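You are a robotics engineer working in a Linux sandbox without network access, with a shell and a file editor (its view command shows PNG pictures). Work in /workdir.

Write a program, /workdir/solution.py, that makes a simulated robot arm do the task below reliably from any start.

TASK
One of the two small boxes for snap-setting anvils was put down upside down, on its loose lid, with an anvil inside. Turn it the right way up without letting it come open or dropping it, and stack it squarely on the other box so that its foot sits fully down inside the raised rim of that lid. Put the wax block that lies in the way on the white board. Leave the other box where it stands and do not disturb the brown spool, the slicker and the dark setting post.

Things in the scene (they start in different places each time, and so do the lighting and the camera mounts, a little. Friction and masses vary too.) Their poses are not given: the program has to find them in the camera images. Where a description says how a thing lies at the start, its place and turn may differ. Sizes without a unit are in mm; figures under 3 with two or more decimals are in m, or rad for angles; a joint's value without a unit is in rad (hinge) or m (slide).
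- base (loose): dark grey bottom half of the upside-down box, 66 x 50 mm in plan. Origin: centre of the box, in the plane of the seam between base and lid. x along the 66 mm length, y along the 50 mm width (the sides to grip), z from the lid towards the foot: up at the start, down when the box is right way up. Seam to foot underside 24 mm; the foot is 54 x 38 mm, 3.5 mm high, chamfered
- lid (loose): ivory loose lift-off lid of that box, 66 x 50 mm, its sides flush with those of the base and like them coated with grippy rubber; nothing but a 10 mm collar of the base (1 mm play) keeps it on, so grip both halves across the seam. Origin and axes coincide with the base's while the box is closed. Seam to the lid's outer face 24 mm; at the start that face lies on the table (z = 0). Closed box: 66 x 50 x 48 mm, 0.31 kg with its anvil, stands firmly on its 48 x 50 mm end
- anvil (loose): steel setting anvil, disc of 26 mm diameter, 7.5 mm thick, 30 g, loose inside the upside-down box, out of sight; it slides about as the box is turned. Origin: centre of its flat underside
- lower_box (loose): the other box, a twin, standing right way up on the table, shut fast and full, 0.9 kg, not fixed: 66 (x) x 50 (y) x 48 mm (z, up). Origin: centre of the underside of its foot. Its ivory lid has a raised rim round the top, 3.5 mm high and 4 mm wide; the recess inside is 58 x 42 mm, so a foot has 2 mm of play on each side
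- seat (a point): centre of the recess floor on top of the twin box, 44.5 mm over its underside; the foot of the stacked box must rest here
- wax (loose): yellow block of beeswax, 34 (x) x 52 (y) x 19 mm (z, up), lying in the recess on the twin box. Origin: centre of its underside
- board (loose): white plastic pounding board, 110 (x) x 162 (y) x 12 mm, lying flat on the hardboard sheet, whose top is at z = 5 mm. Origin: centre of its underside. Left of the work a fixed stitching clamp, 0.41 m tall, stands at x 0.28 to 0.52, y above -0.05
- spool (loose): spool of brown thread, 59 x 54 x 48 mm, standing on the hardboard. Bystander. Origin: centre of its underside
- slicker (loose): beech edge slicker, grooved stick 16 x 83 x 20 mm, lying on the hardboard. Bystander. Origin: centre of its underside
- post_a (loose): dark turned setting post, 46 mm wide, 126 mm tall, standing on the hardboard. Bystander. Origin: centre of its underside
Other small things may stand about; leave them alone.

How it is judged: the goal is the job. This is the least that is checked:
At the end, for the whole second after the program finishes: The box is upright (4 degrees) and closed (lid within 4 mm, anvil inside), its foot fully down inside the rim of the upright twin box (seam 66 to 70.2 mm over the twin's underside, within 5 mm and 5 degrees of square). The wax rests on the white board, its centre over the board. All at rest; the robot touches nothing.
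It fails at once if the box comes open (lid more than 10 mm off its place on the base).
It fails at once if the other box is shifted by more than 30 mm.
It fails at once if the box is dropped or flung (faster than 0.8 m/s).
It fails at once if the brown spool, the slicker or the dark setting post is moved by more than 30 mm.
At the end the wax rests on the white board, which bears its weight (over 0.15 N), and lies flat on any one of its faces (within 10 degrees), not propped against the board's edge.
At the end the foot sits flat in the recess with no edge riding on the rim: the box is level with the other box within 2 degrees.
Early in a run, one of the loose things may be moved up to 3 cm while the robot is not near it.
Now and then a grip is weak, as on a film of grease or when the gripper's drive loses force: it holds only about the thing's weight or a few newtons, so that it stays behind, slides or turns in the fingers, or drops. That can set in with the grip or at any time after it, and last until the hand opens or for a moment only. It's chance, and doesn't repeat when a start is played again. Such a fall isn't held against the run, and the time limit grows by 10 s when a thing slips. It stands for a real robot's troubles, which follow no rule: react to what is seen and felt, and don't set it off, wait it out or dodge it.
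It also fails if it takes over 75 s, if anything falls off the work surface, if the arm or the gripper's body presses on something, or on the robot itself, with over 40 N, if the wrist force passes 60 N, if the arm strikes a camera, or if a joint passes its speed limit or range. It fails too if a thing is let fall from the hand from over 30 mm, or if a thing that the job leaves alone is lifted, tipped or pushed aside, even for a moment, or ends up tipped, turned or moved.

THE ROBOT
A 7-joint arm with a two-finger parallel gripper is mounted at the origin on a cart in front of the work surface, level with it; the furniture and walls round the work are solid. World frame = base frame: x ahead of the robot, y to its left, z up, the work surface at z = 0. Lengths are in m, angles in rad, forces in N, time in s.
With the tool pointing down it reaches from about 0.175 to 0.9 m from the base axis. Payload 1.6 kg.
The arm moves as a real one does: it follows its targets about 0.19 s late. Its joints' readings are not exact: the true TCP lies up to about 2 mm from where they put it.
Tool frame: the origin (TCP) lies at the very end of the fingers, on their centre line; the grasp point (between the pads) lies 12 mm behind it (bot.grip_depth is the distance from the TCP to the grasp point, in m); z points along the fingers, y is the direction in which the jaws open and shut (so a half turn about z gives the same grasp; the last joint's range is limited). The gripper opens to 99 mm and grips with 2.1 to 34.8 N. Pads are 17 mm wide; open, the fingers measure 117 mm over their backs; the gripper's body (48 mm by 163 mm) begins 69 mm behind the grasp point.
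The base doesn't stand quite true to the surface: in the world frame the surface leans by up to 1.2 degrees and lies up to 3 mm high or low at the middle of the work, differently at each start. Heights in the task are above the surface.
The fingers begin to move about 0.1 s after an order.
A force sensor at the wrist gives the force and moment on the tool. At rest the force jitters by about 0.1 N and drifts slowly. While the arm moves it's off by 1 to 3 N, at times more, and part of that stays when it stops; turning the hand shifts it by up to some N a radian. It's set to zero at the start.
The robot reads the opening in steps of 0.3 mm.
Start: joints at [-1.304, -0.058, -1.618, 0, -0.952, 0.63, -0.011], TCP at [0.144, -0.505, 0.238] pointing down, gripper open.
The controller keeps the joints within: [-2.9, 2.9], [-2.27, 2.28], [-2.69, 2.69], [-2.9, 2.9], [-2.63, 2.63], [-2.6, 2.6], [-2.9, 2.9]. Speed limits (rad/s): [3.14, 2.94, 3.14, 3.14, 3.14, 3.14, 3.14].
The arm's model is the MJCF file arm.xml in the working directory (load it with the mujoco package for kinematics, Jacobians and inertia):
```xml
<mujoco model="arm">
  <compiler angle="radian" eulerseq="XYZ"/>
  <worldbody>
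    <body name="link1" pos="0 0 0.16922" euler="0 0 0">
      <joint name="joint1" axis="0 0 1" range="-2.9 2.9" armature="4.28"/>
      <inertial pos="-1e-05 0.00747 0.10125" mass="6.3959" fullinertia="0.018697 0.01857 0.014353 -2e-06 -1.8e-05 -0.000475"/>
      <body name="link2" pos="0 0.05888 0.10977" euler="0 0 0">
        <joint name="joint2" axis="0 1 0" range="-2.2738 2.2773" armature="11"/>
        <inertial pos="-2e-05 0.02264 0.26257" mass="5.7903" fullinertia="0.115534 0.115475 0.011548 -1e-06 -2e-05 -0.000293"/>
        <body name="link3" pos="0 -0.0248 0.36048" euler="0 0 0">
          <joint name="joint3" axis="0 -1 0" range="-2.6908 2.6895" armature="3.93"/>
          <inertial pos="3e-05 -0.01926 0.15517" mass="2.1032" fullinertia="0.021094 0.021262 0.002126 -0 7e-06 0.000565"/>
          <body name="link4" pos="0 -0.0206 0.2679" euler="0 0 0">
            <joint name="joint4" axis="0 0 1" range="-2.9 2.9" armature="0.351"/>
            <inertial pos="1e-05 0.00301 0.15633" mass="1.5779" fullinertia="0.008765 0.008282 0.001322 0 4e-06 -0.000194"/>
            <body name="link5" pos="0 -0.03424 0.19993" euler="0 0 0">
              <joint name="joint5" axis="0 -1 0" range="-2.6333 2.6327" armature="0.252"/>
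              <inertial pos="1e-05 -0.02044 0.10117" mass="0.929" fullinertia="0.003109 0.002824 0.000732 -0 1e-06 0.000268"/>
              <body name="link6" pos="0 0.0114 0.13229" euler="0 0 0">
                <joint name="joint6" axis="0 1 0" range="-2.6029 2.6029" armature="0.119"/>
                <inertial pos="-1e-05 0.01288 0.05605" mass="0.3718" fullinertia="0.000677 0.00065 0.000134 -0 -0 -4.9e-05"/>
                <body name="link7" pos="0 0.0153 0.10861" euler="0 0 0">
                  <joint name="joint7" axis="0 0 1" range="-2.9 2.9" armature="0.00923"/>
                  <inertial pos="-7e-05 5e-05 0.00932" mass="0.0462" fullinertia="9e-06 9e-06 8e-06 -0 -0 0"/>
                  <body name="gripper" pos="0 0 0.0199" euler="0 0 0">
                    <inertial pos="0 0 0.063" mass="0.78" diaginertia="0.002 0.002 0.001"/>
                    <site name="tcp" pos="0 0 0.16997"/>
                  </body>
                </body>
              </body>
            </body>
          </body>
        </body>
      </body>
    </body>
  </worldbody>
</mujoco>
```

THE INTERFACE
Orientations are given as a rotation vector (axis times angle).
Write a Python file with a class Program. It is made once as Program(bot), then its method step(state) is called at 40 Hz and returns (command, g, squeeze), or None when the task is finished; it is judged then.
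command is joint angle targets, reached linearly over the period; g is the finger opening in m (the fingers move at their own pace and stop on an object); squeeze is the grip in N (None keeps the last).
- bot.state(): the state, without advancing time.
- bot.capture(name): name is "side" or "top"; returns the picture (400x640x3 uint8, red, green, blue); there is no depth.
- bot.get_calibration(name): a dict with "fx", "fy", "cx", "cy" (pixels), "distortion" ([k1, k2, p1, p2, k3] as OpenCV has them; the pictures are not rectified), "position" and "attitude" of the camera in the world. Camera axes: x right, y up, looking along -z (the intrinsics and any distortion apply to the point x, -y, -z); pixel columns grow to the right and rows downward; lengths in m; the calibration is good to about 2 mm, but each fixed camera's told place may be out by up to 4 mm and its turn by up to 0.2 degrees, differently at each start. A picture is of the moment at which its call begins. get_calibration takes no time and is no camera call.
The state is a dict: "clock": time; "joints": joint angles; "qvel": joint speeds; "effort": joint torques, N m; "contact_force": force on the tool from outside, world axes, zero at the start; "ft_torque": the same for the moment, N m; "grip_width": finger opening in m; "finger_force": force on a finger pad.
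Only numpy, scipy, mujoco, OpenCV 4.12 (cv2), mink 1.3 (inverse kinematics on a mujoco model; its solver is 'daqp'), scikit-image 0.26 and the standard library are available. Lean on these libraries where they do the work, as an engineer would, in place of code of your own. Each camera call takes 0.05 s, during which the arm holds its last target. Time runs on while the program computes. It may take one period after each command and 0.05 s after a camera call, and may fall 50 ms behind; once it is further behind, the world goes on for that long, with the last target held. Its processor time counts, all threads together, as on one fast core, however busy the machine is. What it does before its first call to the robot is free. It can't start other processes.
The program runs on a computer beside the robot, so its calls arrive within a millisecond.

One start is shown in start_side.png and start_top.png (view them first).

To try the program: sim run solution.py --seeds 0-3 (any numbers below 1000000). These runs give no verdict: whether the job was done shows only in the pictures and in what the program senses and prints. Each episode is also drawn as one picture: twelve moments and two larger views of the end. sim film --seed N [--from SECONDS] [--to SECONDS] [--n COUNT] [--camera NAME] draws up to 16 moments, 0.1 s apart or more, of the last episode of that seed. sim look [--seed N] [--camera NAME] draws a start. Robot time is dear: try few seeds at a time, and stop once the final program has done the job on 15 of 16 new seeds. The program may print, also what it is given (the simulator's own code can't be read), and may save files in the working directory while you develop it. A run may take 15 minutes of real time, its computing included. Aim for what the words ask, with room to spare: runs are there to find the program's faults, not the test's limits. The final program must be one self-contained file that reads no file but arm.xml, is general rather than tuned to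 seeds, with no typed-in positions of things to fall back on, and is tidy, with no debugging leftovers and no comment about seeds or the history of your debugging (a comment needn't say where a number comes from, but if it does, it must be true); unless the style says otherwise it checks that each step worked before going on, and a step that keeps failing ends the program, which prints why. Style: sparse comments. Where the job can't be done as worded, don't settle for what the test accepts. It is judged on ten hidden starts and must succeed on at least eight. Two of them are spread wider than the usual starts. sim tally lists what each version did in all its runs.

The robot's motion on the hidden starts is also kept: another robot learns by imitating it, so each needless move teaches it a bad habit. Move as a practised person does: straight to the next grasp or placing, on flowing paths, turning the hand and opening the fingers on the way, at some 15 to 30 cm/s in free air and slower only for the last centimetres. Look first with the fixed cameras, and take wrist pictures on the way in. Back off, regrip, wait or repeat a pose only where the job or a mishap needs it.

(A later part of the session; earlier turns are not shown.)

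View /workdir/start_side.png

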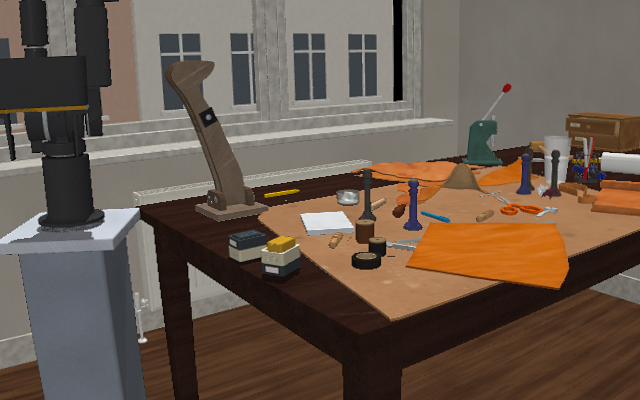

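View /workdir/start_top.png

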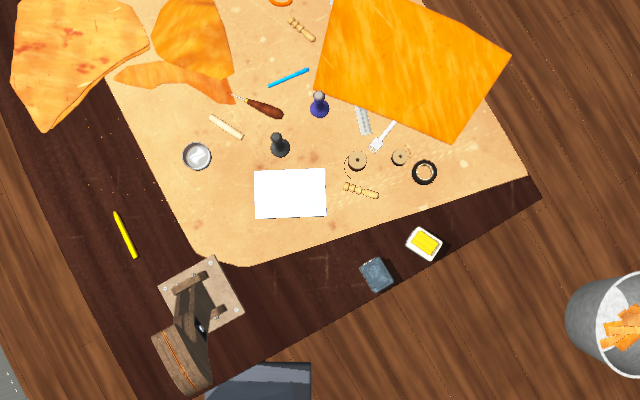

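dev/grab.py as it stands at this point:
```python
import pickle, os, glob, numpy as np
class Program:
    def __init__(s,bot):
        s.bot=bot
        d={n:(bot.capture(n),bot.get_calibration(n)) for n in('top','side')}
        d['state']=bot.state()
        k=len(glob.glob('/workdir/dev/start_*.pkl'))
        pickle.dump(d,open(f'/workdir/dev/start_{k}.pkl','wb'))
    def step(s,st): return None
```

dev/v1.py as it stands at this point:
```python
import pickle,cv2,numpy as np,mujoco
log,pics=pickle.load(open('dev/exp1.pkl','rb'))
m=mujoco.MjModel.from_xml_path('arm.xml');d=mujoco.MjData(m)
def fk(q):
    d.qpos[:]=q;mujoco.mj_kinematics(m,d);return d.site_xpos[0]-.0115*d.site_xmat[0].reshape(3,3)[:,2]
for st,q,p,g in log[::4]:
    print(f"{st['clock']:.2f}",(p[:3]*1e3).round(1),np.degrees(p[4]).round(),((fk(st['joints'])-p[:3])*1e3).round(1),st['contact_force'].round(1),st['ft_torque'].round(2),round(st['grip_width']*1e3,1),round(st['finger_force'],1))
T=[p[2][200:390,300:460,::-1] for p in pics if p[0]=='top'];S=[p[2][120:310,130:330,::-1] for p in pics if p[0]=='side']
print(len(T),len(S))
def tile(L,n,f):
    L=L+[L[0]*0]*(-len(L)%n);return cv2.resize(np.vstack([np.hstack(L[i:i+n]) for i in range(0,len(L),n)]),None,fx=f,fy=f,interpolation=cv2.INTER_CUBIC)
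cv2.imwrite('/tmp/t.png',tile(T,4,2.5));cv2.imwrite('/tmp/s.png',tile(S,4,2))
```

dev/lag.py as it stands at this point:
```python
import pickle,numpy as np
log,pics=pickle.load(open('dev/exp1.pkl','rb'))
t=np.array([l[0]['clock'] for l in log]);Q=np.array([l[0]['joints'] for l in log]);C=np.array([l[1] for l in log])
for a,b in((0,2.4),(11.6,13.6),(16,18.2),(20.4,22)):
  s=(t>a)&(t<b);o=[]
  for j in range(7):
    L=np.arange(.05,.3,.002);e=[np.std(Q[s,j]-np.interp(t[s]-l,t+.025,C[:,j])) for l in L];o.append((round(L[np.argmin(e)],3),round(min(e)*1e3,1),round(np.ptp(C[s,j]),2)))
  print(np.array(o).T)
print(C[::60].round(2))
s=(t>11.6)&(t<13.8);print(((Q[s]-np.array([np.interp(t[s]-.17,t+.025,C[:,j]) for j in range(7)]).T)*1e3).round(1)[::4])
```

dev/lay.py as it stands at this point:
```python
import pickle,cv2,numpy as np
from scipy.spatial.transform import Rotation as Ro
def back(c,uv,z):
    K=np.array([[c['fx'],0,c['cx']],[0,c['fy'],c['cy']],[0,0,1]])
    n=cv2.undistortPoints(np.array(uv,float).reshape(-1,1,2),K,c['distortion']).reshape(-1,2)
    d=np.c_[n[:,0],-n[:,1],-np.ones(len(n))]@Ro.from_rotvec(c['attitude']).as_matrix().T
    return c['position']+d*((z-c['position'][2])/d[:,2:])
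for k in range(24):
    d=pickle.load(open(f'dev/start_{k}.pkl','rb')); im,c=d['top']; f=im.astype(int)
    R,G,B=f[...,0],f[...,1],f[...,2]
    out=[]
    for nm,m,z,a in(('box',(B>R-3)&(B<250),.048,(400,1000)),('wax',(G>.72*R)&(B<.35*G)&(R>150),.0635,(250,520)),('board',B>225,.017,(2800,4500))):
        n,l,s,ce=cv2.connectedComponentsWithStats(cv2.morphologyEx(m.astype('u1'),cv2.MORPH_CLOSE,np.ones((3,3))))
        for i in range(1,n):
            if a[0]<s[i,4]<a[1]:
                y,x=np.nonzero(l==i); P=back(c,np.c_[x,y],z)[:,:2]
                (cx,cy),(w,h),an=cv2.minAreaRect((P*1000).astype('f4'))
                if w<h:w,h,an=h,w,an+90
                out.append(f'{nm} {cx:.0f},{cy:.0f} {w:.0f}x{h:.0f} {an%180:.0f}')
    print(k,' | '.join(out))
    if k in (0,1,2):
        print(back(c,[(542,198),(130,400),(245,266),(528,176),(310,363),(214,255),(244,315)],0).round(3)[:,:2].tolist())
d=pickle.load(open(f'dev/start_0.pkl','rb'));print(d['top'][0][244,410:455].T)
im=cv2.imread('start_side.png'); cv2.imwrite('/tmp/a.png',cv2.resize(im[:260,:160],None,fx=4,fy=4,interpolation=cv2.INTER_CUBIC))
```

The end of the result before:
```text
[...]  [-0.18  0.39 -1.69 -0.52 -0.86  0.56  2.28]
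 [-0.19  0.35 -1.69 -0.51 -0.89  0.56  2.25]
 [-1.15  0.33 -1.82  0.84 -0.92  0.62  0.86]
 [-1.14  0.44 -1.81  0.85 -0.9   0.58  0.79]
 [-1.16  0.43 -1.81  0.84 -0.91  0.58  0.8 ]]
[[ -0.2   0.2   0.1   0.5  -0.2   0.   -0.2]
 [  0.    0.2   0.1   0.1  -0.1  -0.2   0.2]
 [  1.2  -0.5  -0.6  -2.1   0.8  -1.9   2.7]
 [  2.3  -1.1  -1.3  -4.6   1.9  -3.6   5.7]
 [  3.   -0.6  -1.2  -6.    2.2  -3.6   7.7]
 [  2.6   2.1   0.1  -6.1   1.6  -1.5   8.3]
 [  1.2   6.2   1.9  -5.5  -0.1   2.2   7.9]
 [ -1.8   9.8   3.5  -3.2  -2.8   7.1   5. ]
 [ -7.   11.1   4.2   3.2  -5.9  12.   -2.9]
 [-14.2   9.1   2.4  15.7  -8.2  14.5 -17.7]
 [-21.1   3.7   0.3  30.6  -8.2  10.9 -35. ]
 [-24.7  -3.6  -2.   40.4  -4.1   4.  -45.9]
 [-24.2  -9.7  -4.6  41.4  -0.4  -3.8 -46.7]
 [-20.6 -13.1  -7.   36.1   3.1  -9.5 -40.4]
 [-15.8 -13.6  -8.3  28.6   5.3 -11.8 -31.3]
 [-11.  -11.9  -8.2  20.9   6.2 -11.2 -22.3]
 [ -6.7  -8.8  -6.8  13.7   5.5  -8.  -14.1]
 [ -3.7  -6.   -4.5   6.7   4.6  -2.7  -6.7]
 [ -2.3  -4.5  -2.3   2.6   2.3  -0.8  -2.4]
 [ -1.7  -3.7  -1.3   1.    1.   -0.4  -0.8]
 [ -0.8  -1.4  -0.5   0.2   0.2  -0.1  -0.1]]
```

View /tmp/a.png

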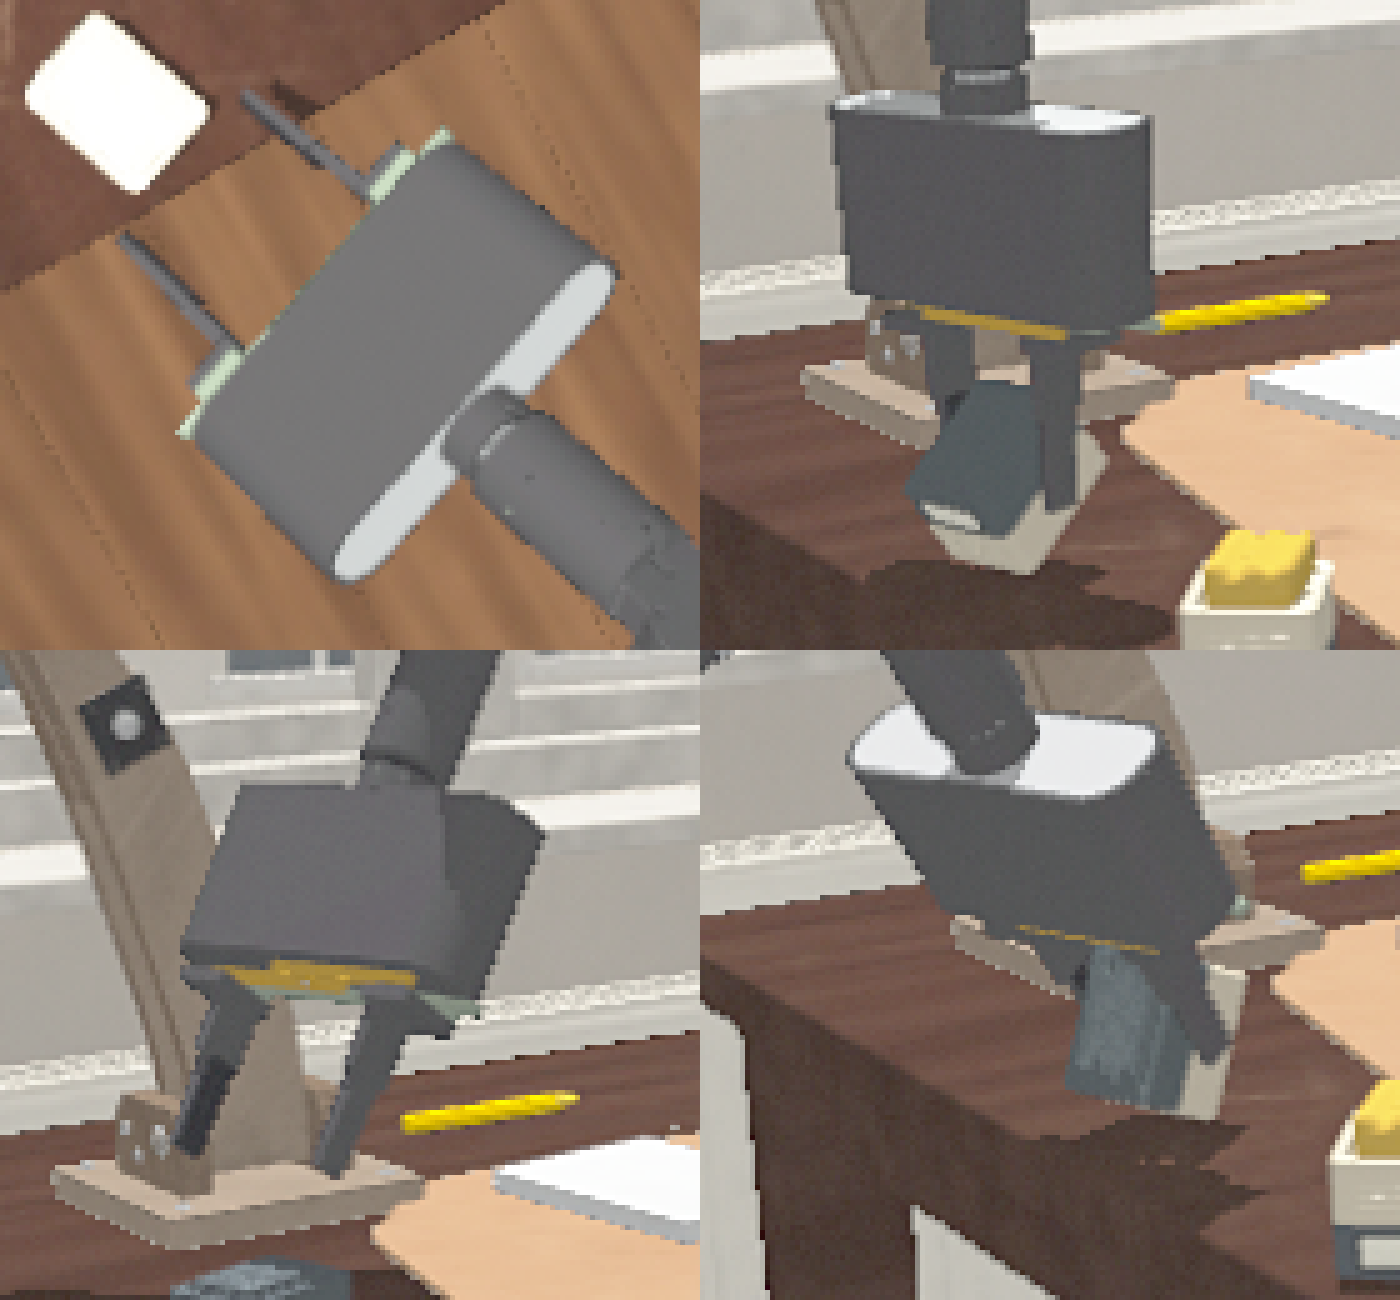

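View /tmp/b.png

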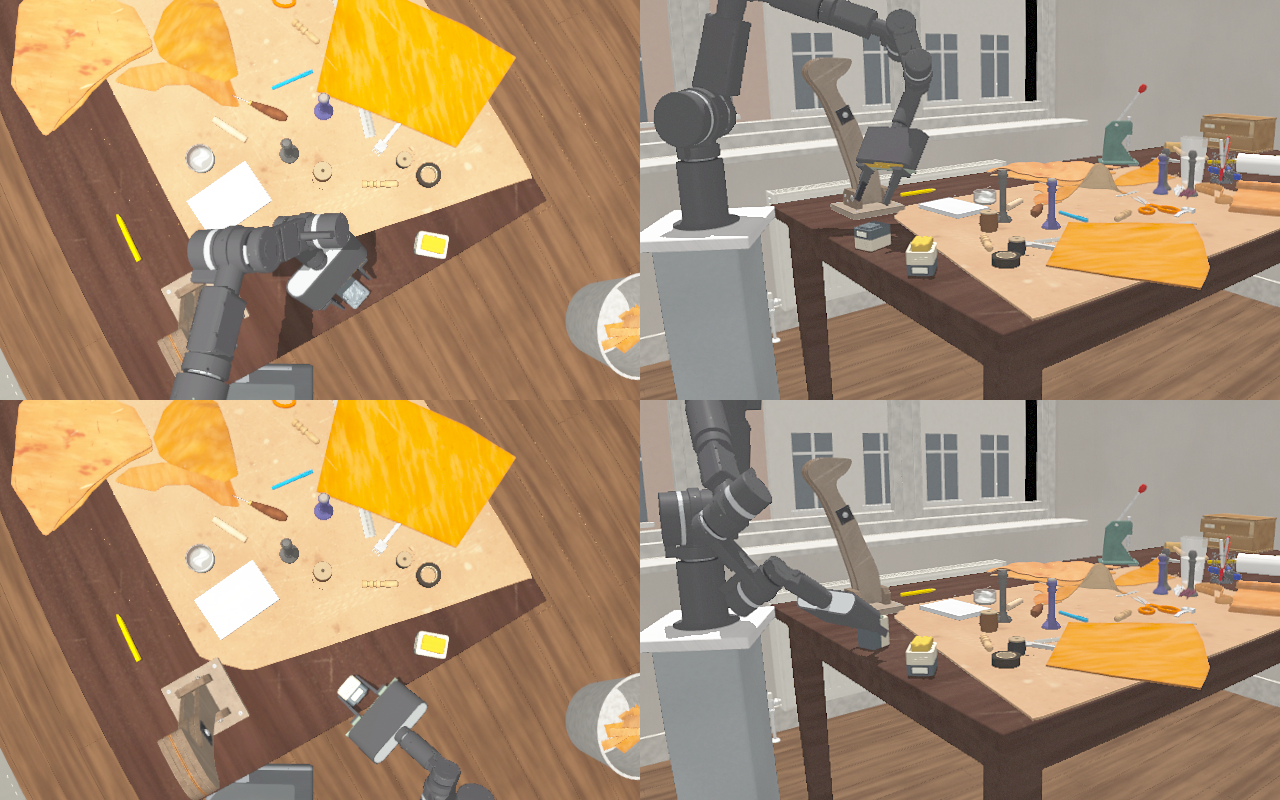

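```bash
cd /workdir; cat > dev/head.py <<'E'
"""Clear the wax off the twin box, turn the upside-down box over and stack it on the twin.

The box is turned in two quarter turns just above the table, resting on its end in between.
Things are located by fitting drawn models to the two camera pictures. The job is a
generator that yields once per control period, so it can look and think while the arm moves.
"""
from collections import deque, namedtuple
from itertools import product

import cv2
import mink
import mujoco
import numpy as np
from scipy.spatial.transform import Rotation

DT = 0.025
DEG = np.pi / 180
UP = np.array([0.0, 0.0, 1.0])

BOX = np.array([0.066, 0.050, 0.048])
WAX = np.array([0.034, 0.052, 0.019])
BOARD = np.array([0.110, 0.162, 0.012])
RIM = 0.0035
SHEET = 0.005
STACK = BOX[2] - RIM

OTHER, IVORY, GREY, YELLOW = range(4)
SUB = 4  # models are drawn this much finer than the pictures


class Mishap(Exception):
    pass


def rot(axis, angle):
    return Rotation.from_euler(axis, angle).as_matrix()


def wrap(angle, period=2 * np.pi):
    return (angle + period / 2) % period - period / 2


def heading(v):
    return np.arctan2(v[1], v[0])


# ---------------------------------------------------------------- models

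Part = namedtuple("Part", "points faces normals material")


def prism(length, width, z0, z1, material, radius=0.0, facets=0):
    outline = []
    for k, (sx, sy) in enumerate([(1, 1), (-1, 1), (-1, -1), (1, -1)]):
        for a in (k + np.linspace(0, 1, facets + 1)) * np.pi / 2:
            outline.append([sx * (length / 2 - radius) + radius * np.cos(a),
                            sy * (width / 2 - radius) + radius * np.sin(a)])
    n = len(outline)
    points = np.array([[x, y, z] for z in (z0, z1) for x, y in outline])
    faces = [np.array([i, (i + 1) % n, (i + 1) % n + n, i + n]) for i in range(n)]
    faces += [np.arange(n), np.arange(n, 2 * n)]
    sides = np.cross(np.roll(points[:n], -1, 0) - points[:n], UP)
    return Part(points, faces, np.vstack([sides, -UP, UP]), material)


def patch(centre, a, b, material):
    points = centre + np.array([[1, 1], [-1, 1], [-1, -1], [1, -1]]) @ np.array([a, b])
    return Part(points, [np.arange(4)], np.cross(a, b)[None], material)


# The box's z axis points from its foot to its lid here.
SHELL = [prism(*BOX[:2], 0, BOX[2] / 2, IVORY, 0.002, 1),
         prism(*BOX[:2], RIM - BOX[2] / 2, 0, GREY, 0.002, 1),
         patch([0, 0, BOX[2] / 2], [0.029, 0, 0], [0, 0.021, 0], IVORY)]
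SHELL += [patch([s * BOX[0] / 2, 0, -0.0105], [0, s * 0.015, 0], [0, 0, 0.006], IVORY) for s in (1, -1)]
FOOT = prism(0.054, 0.038, -BOX[2] / 2, RIM - BOX[2] / 2, GREY)
WAX_BLOCK = prism(*WAX[:2], -WAX[2] / 2, WAX[2] / 2, YELLOW, 0.002, 1)
WAX_OVER_RIM = prism(*WAX[:2], RIM - WAX[2] / 2, WAX[2] / 2, YELLOW, 0.002, 1)
SLAB = prism(*BOARD[:2], -BOARD[2] / 2, BOARD[2] / 2, IVORY)
HAND_BODY = prism(0.052, 0.160, -0.157, -0.072, GREY, 0.015, 2)

UPRIGHT, INVERTED = np.eye(3), rot("x", np.pi)
ON_END, ON_SIDE = rot("y", np.pi / 2), rot("x", np.pi / 2)


class Thing(namedtuple("Thing", "parts size p R")):
    """A model with the position of its centre and its attitude."""

    def moved(self, shift=0.0, turn=(0, 0, 0)):
        return self._replace(p=self.p + shift, R=cv2.Rodrigues(np.array(turn, float))[0] @ self.R)

    def reach(self, direction):
        return np.abs(direction @ self.R) @ self.size / 2

    def distance(self, points):
        outside = np.abs((points - self.p) @ self.R) - self.size / 2
        return np.linalg.norm(np.maximum(outside, 0), axis=-1) + np.minimum(outside.max(-1), 0)

    def covers(self, point, margin=0.0):
        return np.all(np.abs((point - self.p) @ self.R)[:2] < self.size[:2] / 2 - margin)

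    @property
    def bottom(self):
        return self.p[2] - self.reach(UP)

    @property
    def top(self):
        return self.p[2] + self.reach(UP)


def box_at(p, R):
    return Thing(SHELL if R[2, 2] > 0.9 else SHELL + [FOOT], BOX, p, R)


def standing(parts, size, xy, floor, R):
    return Thing(parts, size, np.r_[xy[:2], floor + np.abs(R[2]) @ size / 2], R)


# ---------------------------------------------------------------- vision

class Camera:
    def __init__(self, calibration):
        c = calibration
        self.K = np.array([[c["fx"], 0, c["cx"]], [0, c["fy"], c["cy"]], [0, 0, 1]])
        self.distortion = np.array(c["distortion"], float)
        self.position = np.array(c["position"], float)
        self.R = Rotation.from_rotvec(c["attitude"]).as_matrix() * [1, -1, -1]

    def project(self, points):
        local = (np.reshape(points, (-1, 3)) - self.position) @ self.R
        return cv2.projectPoints(local, np.zeros(3), np.zeros(3), self.K, self.distortion)[0][:, 0]

    def on_plane(self, pixels, z):
        xy = cv2.undistortPoints(np.array(pixels, float).reshape(-1, 1, 2), self.K, self.distortion)[:, 0]
        rays = np.c_[xy, np.ones(len(xy))] @ self.R.T
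        return self.position + rays * (z - self.position[2]) / rays[:, 2:]

    def pixels_per_metre(self, point):
        return self.K[0, 0] / np.linalg.norm(point - self.position)


def classify(image):
    r, g, b = cv2.split(image.astype(np.float32))
    material = np.zeros(r.shape, np.uint8)
    neutral = (g > 0.86 * r) & (b > 0.6 * r)
    material[neutral] = GREY
    material[neutral & (r > 70) & ((b < 0.99 * r) | (r > 235))] = IVORY
    material[(g > 0.7 * r) & (b < 0.42 * g) & (r > 90)] = YELLOW
    return material


class View:
    """One picture, with the pixels that the robot hides masked out."""

    def __init__(self, camera, image, joints):
        self.camera, self.image, self.joints = camera, image, joints
        self.material = classify(image)
        self.free = np.ones(image.shape[:2], np.uint8)

    def mask(self, limbs, blocks):
        self.free[:] = 1
        for a, b, radius in limbs:
            ends = self.camera.project([a, b]).round().astype(int)
            width = 2 * radius * max(map(self.camera.pixels_per_metre, (a, b)))
            cv2.line(self.free, ends[0], ends[1], 0, int(width))
        for corners in blocks:
            cv2.fillConvexPoly(self.free, cv2.convexHull(self.camera.project(corners).round().astype(np.int32)), 0)

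    def window(self, things, margin):
        uv = self.camera.project(np.vstack([part.points @ t.R.T + t.p for t in things for part in t.parts]))
        size = np.array(self.free.shape[::-1])
        x0, y0 = np.clip(uv.min(0).astype(int) - margin, 0, size - 2)
        x1, y1 = np.clip(uv.max(0).astype(int) + margin + 1, 2, size)
        return np.s_[y0:y1, x0:x1]

    def draw(self, things, window, scale):
        """A picture of face numbers, counted from 1 through all the things; 0 is background."""
        rows, cols = window
        canvas = np.zeros(((rows.stop - rows.start) * scale, (cols.stop - cols.start) * scale), np.uint8)
        uv = self.camera.project(np.vstack([part.points @ t.R.T + t.p for t in things for part in t.parts]))
        uv = (16 * ((uv - [cols.start, rows.start] + 0.5) * scale - 0.5)).round().astype(np.int32)
        layers, point, number = [], 0, 1
        for thing in things:
            eye = (self.camera.position - thing.p) @ thing.R
            for part in thing.parts:
                depth = np.linalg.norm(eye - part.points.mean(0))
                facing = ((eye - part.points[[f[0] for f in part.faces]]) * part.normals).sum(1) > 0
                layers += [(-depth, number + i, point + part.faces[i]) for i in np.flatnonzero(facing)]
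                point, number = point + len(part.points), number + len(part.faces)
        for _, face, corners in sorted(layers, key=lambda layer: layer[:2]):
            cv2.fillConvexPoly(canvas, uv[corners], int(face), cv2.LINE_8, 4)
        return canvas

    def count(self, thing, others):
        """How many of the thing's pixels have the right colour, are in sight, and there are in all."""
        window = self.window([thing], 1)
        materials = np.array([OTHER] + [part.material for part in thing.parts for _ in part.faces])
        faces = self.draw([thing, *others], window, 2)[::2, ::2]
        seen = (faces > 0) & (faces < len(materials)) & (self.free[window] > 0)
        right = materials[faces[seen]] == self.material[window][seen]
        return right.sum(), seen.sum(), np.count_nonzero(faces)

    def linearise(self, scene, x, steps, window, blur):
        """Normal equations for the difference between the picture and the drawn scene."""
        image = self.image[window].astype(np.float32)
        free = self.free[window].astype(np.float32)[..., None]
        size = image.shape[1::-1]
        faces = self.draw(scene(x), window, SUB)

        sample = faces[SUB // 2::SUB, SUB // 2::SUB]
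        clear = (1 - cv2.dilate((sample > 0).astype(np.uint8), np.ones((3, 3)), iterations=2))[..., None] * free
        near = cv2.GaussianBlur(np.dstack([image * clear, clear]), (0, 0), 1.5)
        background = np.where(clear > 0, image, near[..., :3] / (near[..., 3:] + 1e-9))

        fine = faces[1::2, 1::2]
        sums = cv2.resize(np.dstack([image * free, free]), fine.shape[::-1], interpolation=cv2.INTER_NEAREST)
        sums = np.array([np.bincount(fine.ravel(), sums[..., c].ravel(), 256) for c in range(4)]).T
        palette = np.c_[(sums[:, :3] + 0.01 * image.mean()) / (sums[:, 3:] + 0.01), np.full(256, 255)]
        palette[0] = 0
        palette = palette.round().astype(np.uint8)[None]

        def paint(numbers):
            layer = cv2.resize(cv2.LUT(cv2.merge([numbers] * 4), palette), size, interpolation=cv2.INTER_AREA)
            return layer[..., :3] + background * (1 - layer[..., 3:] / np.float32(255))

        def soften(difference):
            return cv2.GaussianBlur(difference * free, (0, 0), blur)

        residual = soften(image - paint(faces))
        slopes = []
        for d in np.diag(steps):
            ahead, behind = (paint(self.draw(scene(x + s * d), window, SUB)) for s in (1, -1))
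            slopes.append(soften(ahead - behind).ravel() / (2 * d.sum()))
            yield
        J = np.array(slopes)
        weight = np.repeat(1 / np.sqrt(1 + (residual ** 2).mean(2) / 20 ** 2), 3) / 40 ** 2
        return J * weight @ J.T, J * weight @ residual.ravel()


SHIFTS = np.eye(6)[:3]
SPIN = np.eye(6)[5:]


def fit(views, thing, freedoms, spreads, others=(), blurs=(2, 1.5, 1, 0.8, 0.8)):
    """Move a thing along the freedoms (rows of shift and turn) until it matches the pictures."""
    freedoms, spreads = np.array(freedoms), np.array(spreads)
    steps = np.where(freedoms[:, :3].any(1), 0.001, 0.03)

    def scene(x):
        motion = x @ freedoms
        return [thing.moved(motion[:3], motion[3:]), *others]

    x = np.zeros(len(freedoms))
    for blur in blurs:
        H, g = np.diag(spreads ** -2), -x / spreads ** 2
        for view in views:
            dH, dg = yield from view.linearise(scene, x, steps, view.window(scene(x)[:1], 6), blur)
            H, g = H + dH, g + dg
        x = x + np.clip(1.3 * np.linalg.solve(H, g), -4 * steps, 4 * steps)
    return scene(x)[0]


def agreement(views, thing, others=()):
    right, seen, _ = np.sum([view.count(thing, others) for view in views], 0)
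    return right / (seen + 10)
E
cat > dev/util.py <<'E'
import sys,pickle,time
sys.path.insert(0,'/workdir/dev');sys.path.insert(0,'/workdir')
import numpy as np,cv2
np.set_printoptions(precision=2,suppress=True,linewidth=170)
def run(g):
    try:
        while True: next(g)
    except StopIteration as e: return e.value
def overlay(v,things,c=None,half=34,f=5):
    u=v.camera.project(things[0].p if c is None else c)[0].astype(int); u=np.clip(u,half,[640-half,400-half])
    w=np.s_[u[1]-half:u[1]+half,u[0]-half:u[0]+half]
    im=(255*(v.image[w]/255.)**.7).astype('u1'); im[v.free[w]==0,2]=140
    im=cv2.resize(im,None,fx=f,fy=f,interpolation=cv2.INTER_NEAREST)
    L=v.draw(things,w,f); e=(L!=np.roll(L,1,0))|(L!=np.roll(L,1,1)); im[e]=(0,255,0)
    return im[...,::-1]
def tile(L,n,path):
    L=L+[L[0]*0]*(-len(L)%n);cv2.imwrite(path,np.vstack([np.hstack(L[i:i+n]) for i in range(0,len(L),n)]))
E
cat > dev/cls.py <<'E'
from util import *
from head import *
P=np.array([[0,0,0],[255,255,255],[255,120,60],[0,255,255]],'u1')
D=[pickle.load(open(f'dev/start_{k}.pkl','rb')) for k in range(24)]
tile([P[classify(d['top'][0])][110:380,180:560] for d in D],4,'/tmp/t.png')
tile([cv2.resize(P[classify(d['side'][0])][180:300,190:320],None,fx=2,fy=2,interpolation=0) for d in D],6,'/tmp/s.png')
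E
python dev/cls.py
```

View /tmp/t.png

View /tmp/s.png

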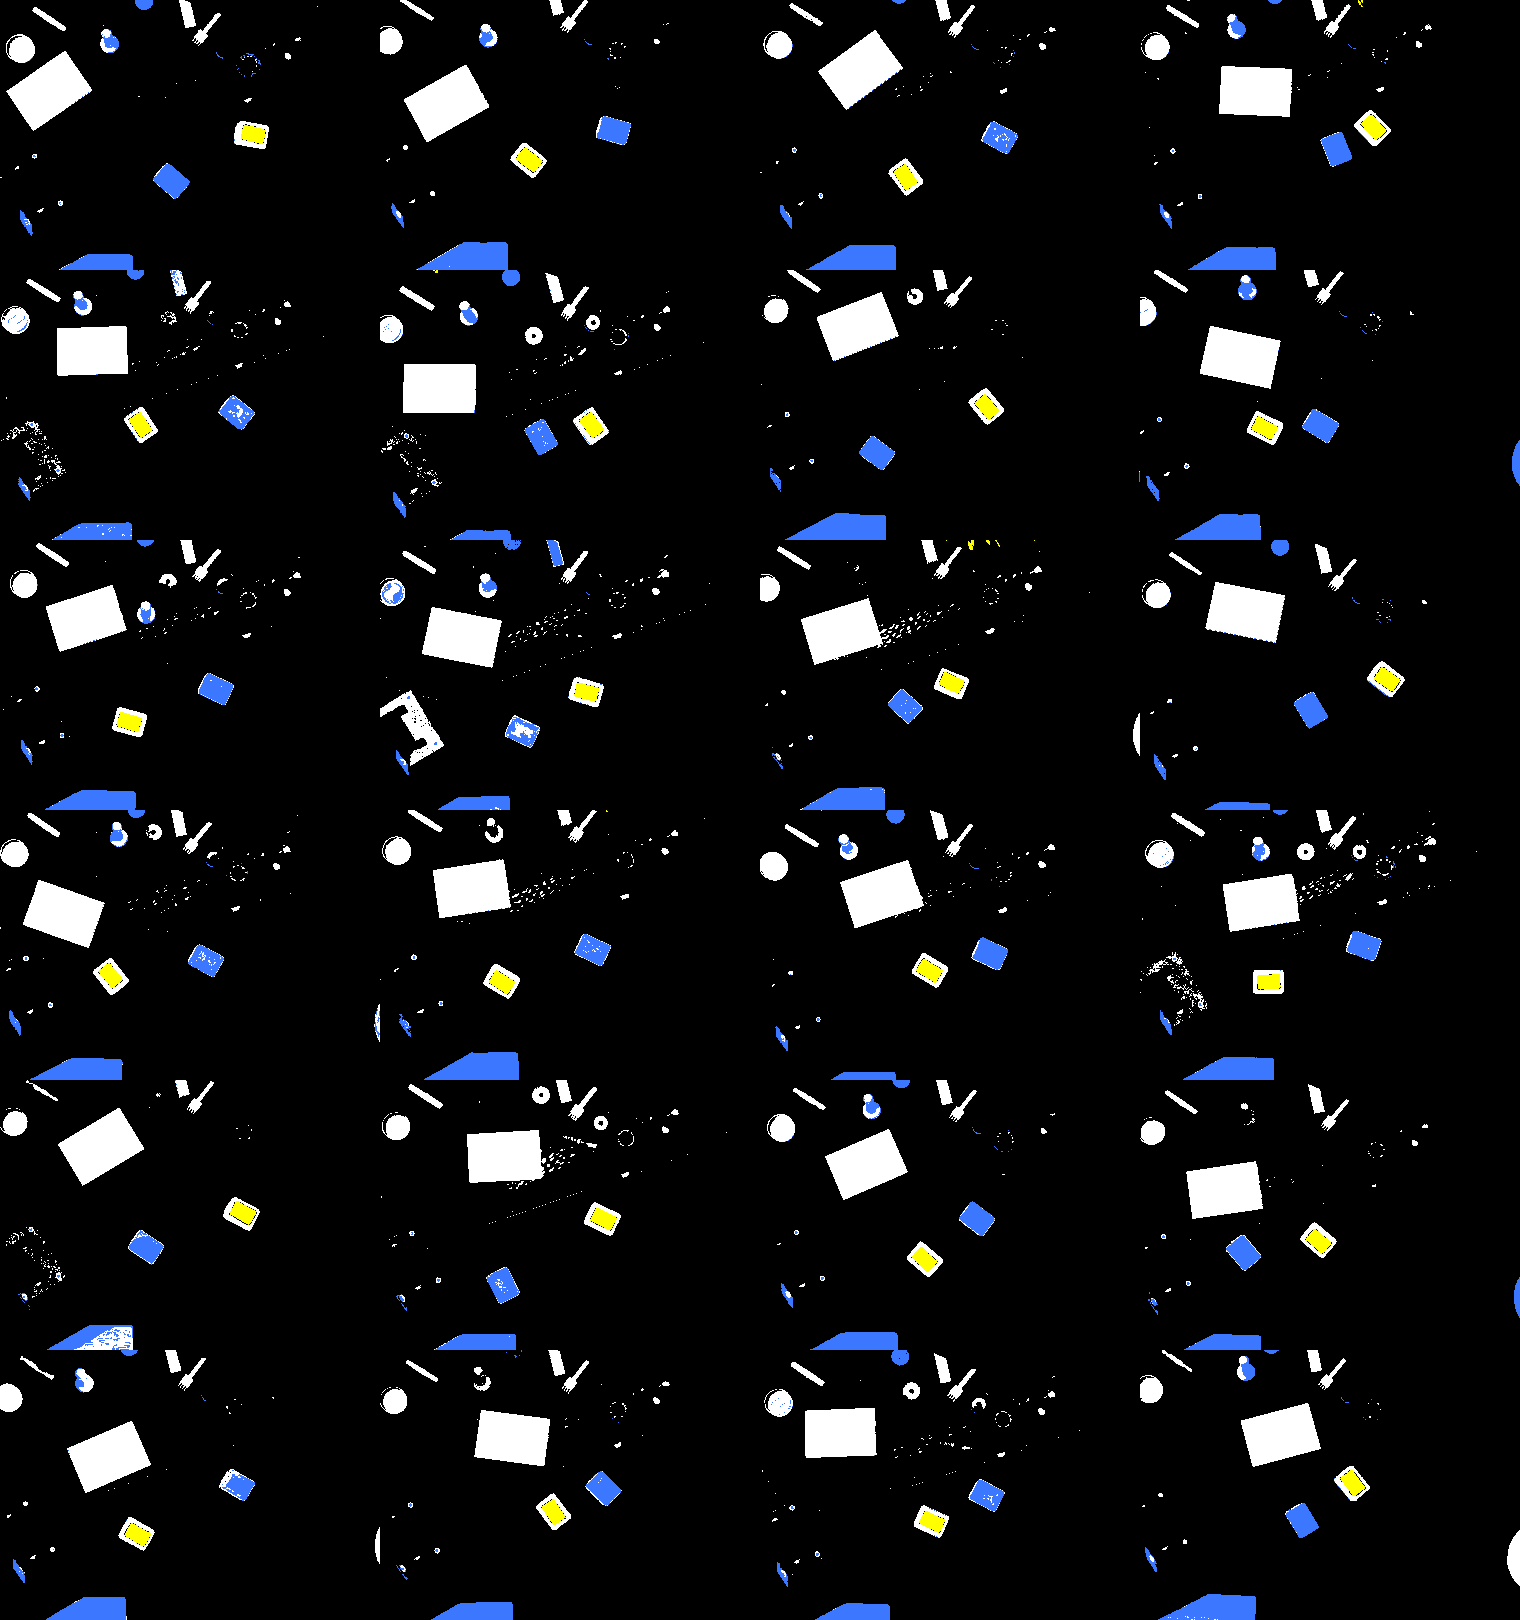

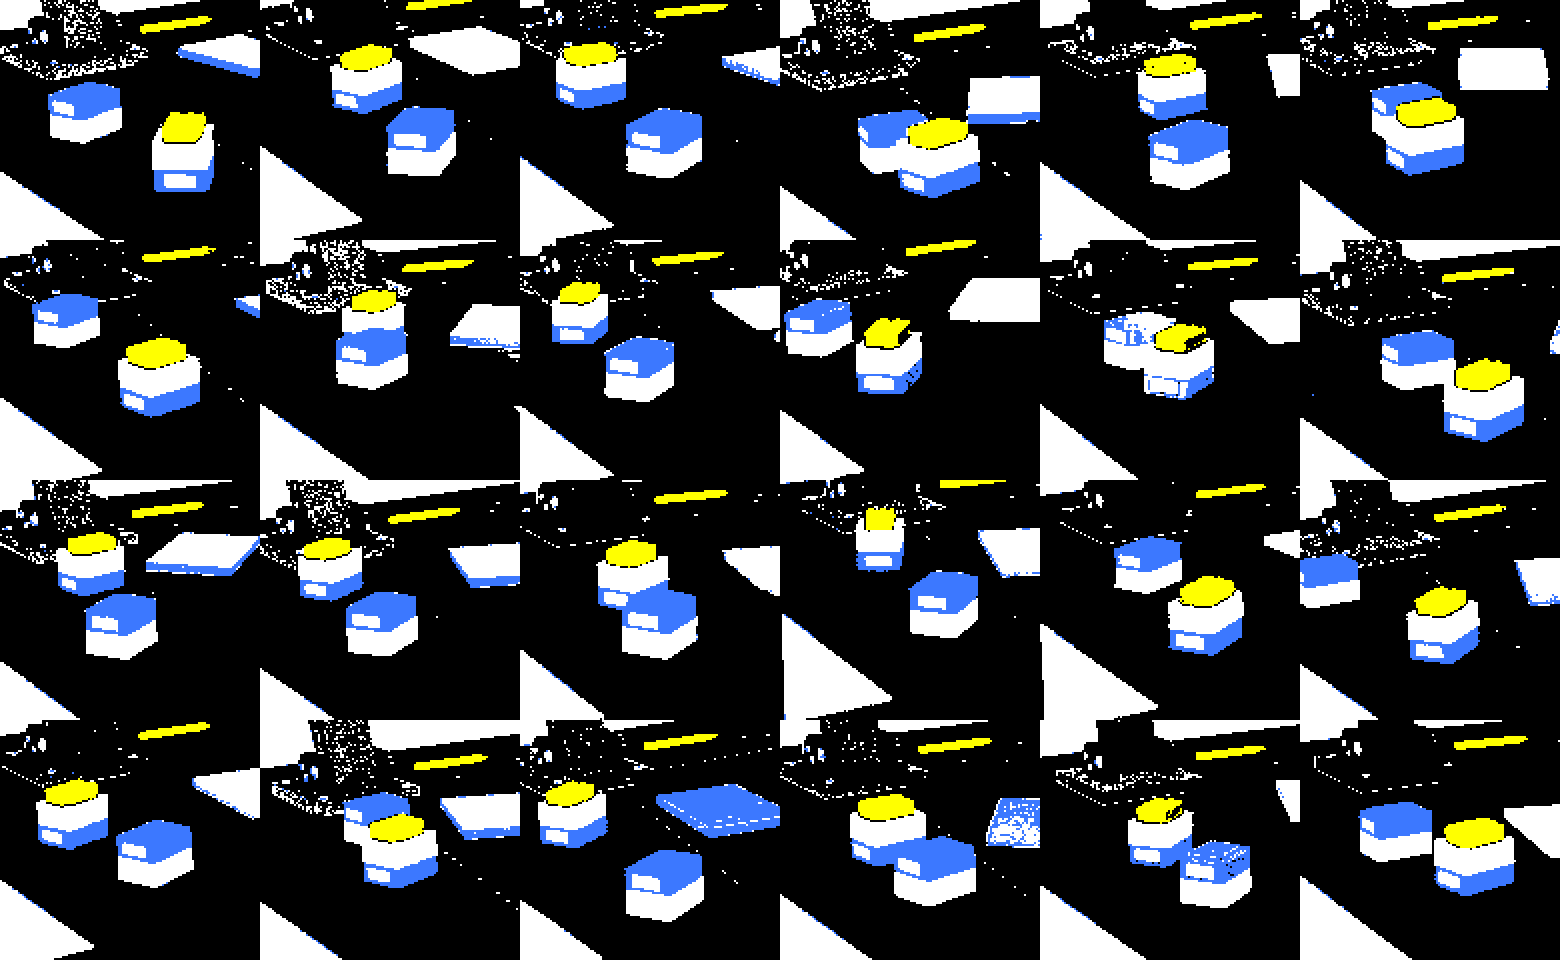

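```bash
cd /workdir; python - <<'E'
s=open('dev/head.py').read()
s=s.replace("(b > 0.6 * r)","(b > 0.66 * r)").replace("(r > 70) & ((b < 0.99 * r) | (r > 235))","(r > 80) & ((b < 0.95 * r) | (r > 240))")
s+='''

# ---------------------------------------------------------------- the arm

def corners(xs, ys, zs):
    return np.array(list(product(xs, ys, zs)))


def hand_attitude(pose):
    """A hand pose is (x, y, z, yaw, lean): the grasp point, and the wrist leaning towards the yaw."""
    return Rotation.from_euler("ZY", [pose[3], pose[4] + np.pi]).as_matrix()


class Kinematics:
    LIMB_RADII = (0.085, 0.075, 0.065, 0.06, 0.055, 0.04, 0.03)

    def __init__(self, model, grip_depth):
        self.model, self.depth = model, grip_depth
        self.configuration = mink.Configuration(model)
        self.frame = mink.FrameTask("tcp", "site", position_cost=1.0, orientation_cost=0.3)
        self.posture = mink.PostureTask(model, cost=np.array([1, 1, 1, 1, 20, 20, 1]) * 1e-4)
        self.limits = [mink.ConfigurationLimit(model, min_distance_from_limits=0.06)]

    def solve(self, pose, q, iterations):
        R = hand_attitude(pose)
        self.frame.set_target(mink.SE3.from_rotation_and_translation(
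            mink.SO3.from_matrix(R), pose[:3] + self.depth * R[:, 2]))
        self.configuration.update(q)
        for _ in range(iterations):
            dq = mink.solve_ik(self.configuration, [self.frame, self.posture], 1.0, "daqp", 1e-4, limits=self.limits)
            self.configuration.integrate_inplace(dq, 1.0)
        return self.configuration.q

    def hand(self, q):
        self.configuration.update(q)
        data = self.configuration.data
        R = data.site_xmat[0].reshape(3, 3).copy()
        return data.site_xpos[0] - self.depth * R[:, 2], R

    def limbs(self, q):
        self.configuration.update(q)
        joints = self.configuration.data.xpos[1:].copy()
        return list(zip(joints[:-1], joints[1:], self.LIMB_RADII))

    def blocks(self, q, opening):
        """Corner points of the fingers, their roots and, last, the hand's body."""
        p, R = self.hand(q)
        shapes = []
        for side in (1, -1):
            inner, back = side * opening / 2, side * (opening / 2 + 0.0105)
            shapes += [np.vstack([corners([-0.01, 0.01], [inner, back], [0.013]),
                                  corners([-0.016, 0.016], [inner, back], [-0.07])]),
                       corners([-0.02, 0.02], [inner, back + side * 0.02], [-0.061, -0.072])]
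        shapes.append(corners([-0.03, 0.03], [-0.084, 0.084], [-0.067, -0.16]))
        return [shape @ R.T + p for shape in shapes]
'''
open('dev/head.py','w').write(s)
E
cat > dev/hand.py <<'E'
from util import *
from head import *
log,pics=pickle.load(open('dev/exp1.pkl','rb'))
K=Kinematics(mujoco.MjModel.from_xml_path('arm.xml'),.0115)
V=[]
for n,st,im,c in pics[2:]:
    v=View(Camera(c),im,st['joints']);v.n=n;v.mask(K.limbs(v.joints),K.blocks(v.joints,st['grip_width'])[:-1]);V.append(v)
def go(g,show=False):
    T=[];E={'top':[],'side':[]};c=0
    for v in V:
        p,R=K.hand(v.joints);th=Thing([prism(g[0],g[1],g[2],g[3],GREY,g[4],2)],None,p,R)
        t=time.time();f=run(fit([v],th,np.c_[v.camera.R.T[:2],np.zeros((2,3))],[.01,.01],blurs=(2,2,1.5,1,.8,.8)))
        e=(f.p-p)@v.camera.R*1e3;E[v.n].append(e[:2])
        if show: print(v.n,e[:2],np.degrees(np.arccos(-R[2,2])).round(),round(time.time()-t,3));T.append(overlay(v,[f],p-R[:,2]*.11,60,3))
    if show: tile(T[::2],4,'/tmp/a.png')
    return sum(np.var(e,0).sum() for e in E.values())
print(go([.052,.16,-.157,-.072,.015],True))
E
python dev/hand.py
```

View /tmp/a.png

```text
top [-2.9  -5.89] 35.0 0.036
side [-0.1  -0.76] 35.0 0.022
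top [-1.79 -5.32] 35.0 0.032
side [-0.98 -0.58] 35.0 0.022
top [-1.69 -5.35] 35.0 0.033
side [-0.93 -0.78] 35.0 0.023
top [-1.92 -5.33] 35.0 0.035
side [-0.81  0.53] 35.0 0.024
side [-0.64  0.3 ] 34.0 0.024
side [-1.03 -0.23] 24.0 0.024
side [ 0.22 -0.62] 3.0 0.021
side [ 0.66 -1.93] 32.0 0.027
side [-3.95  3.33] 51.0 0.025
top [ 1.47 -0.48] 55.0 0.036
side [-1.91 -2.27] 55.0 0.025
top [ 1.18 -0.55] 55.0 0.035
side [-3.03  2.23] 55.0 0.025
top [-2.49 -5.6 ] 35.0 0.035
side [-1.06 -0.57] 35.0 0.023
top [-2.27 -5.42] 35.0 0.033
side [-0.77 -1.24] 35.0 0.022
top [ 1.6  -0.59] 55.0 0.037
side [-0.96 -1.29] 55.0 0.025
top [ 1.9  -0.88] 55.0 0.041
side [ 0.   -3.47] 55.0 0.026
13.09695315734999
```

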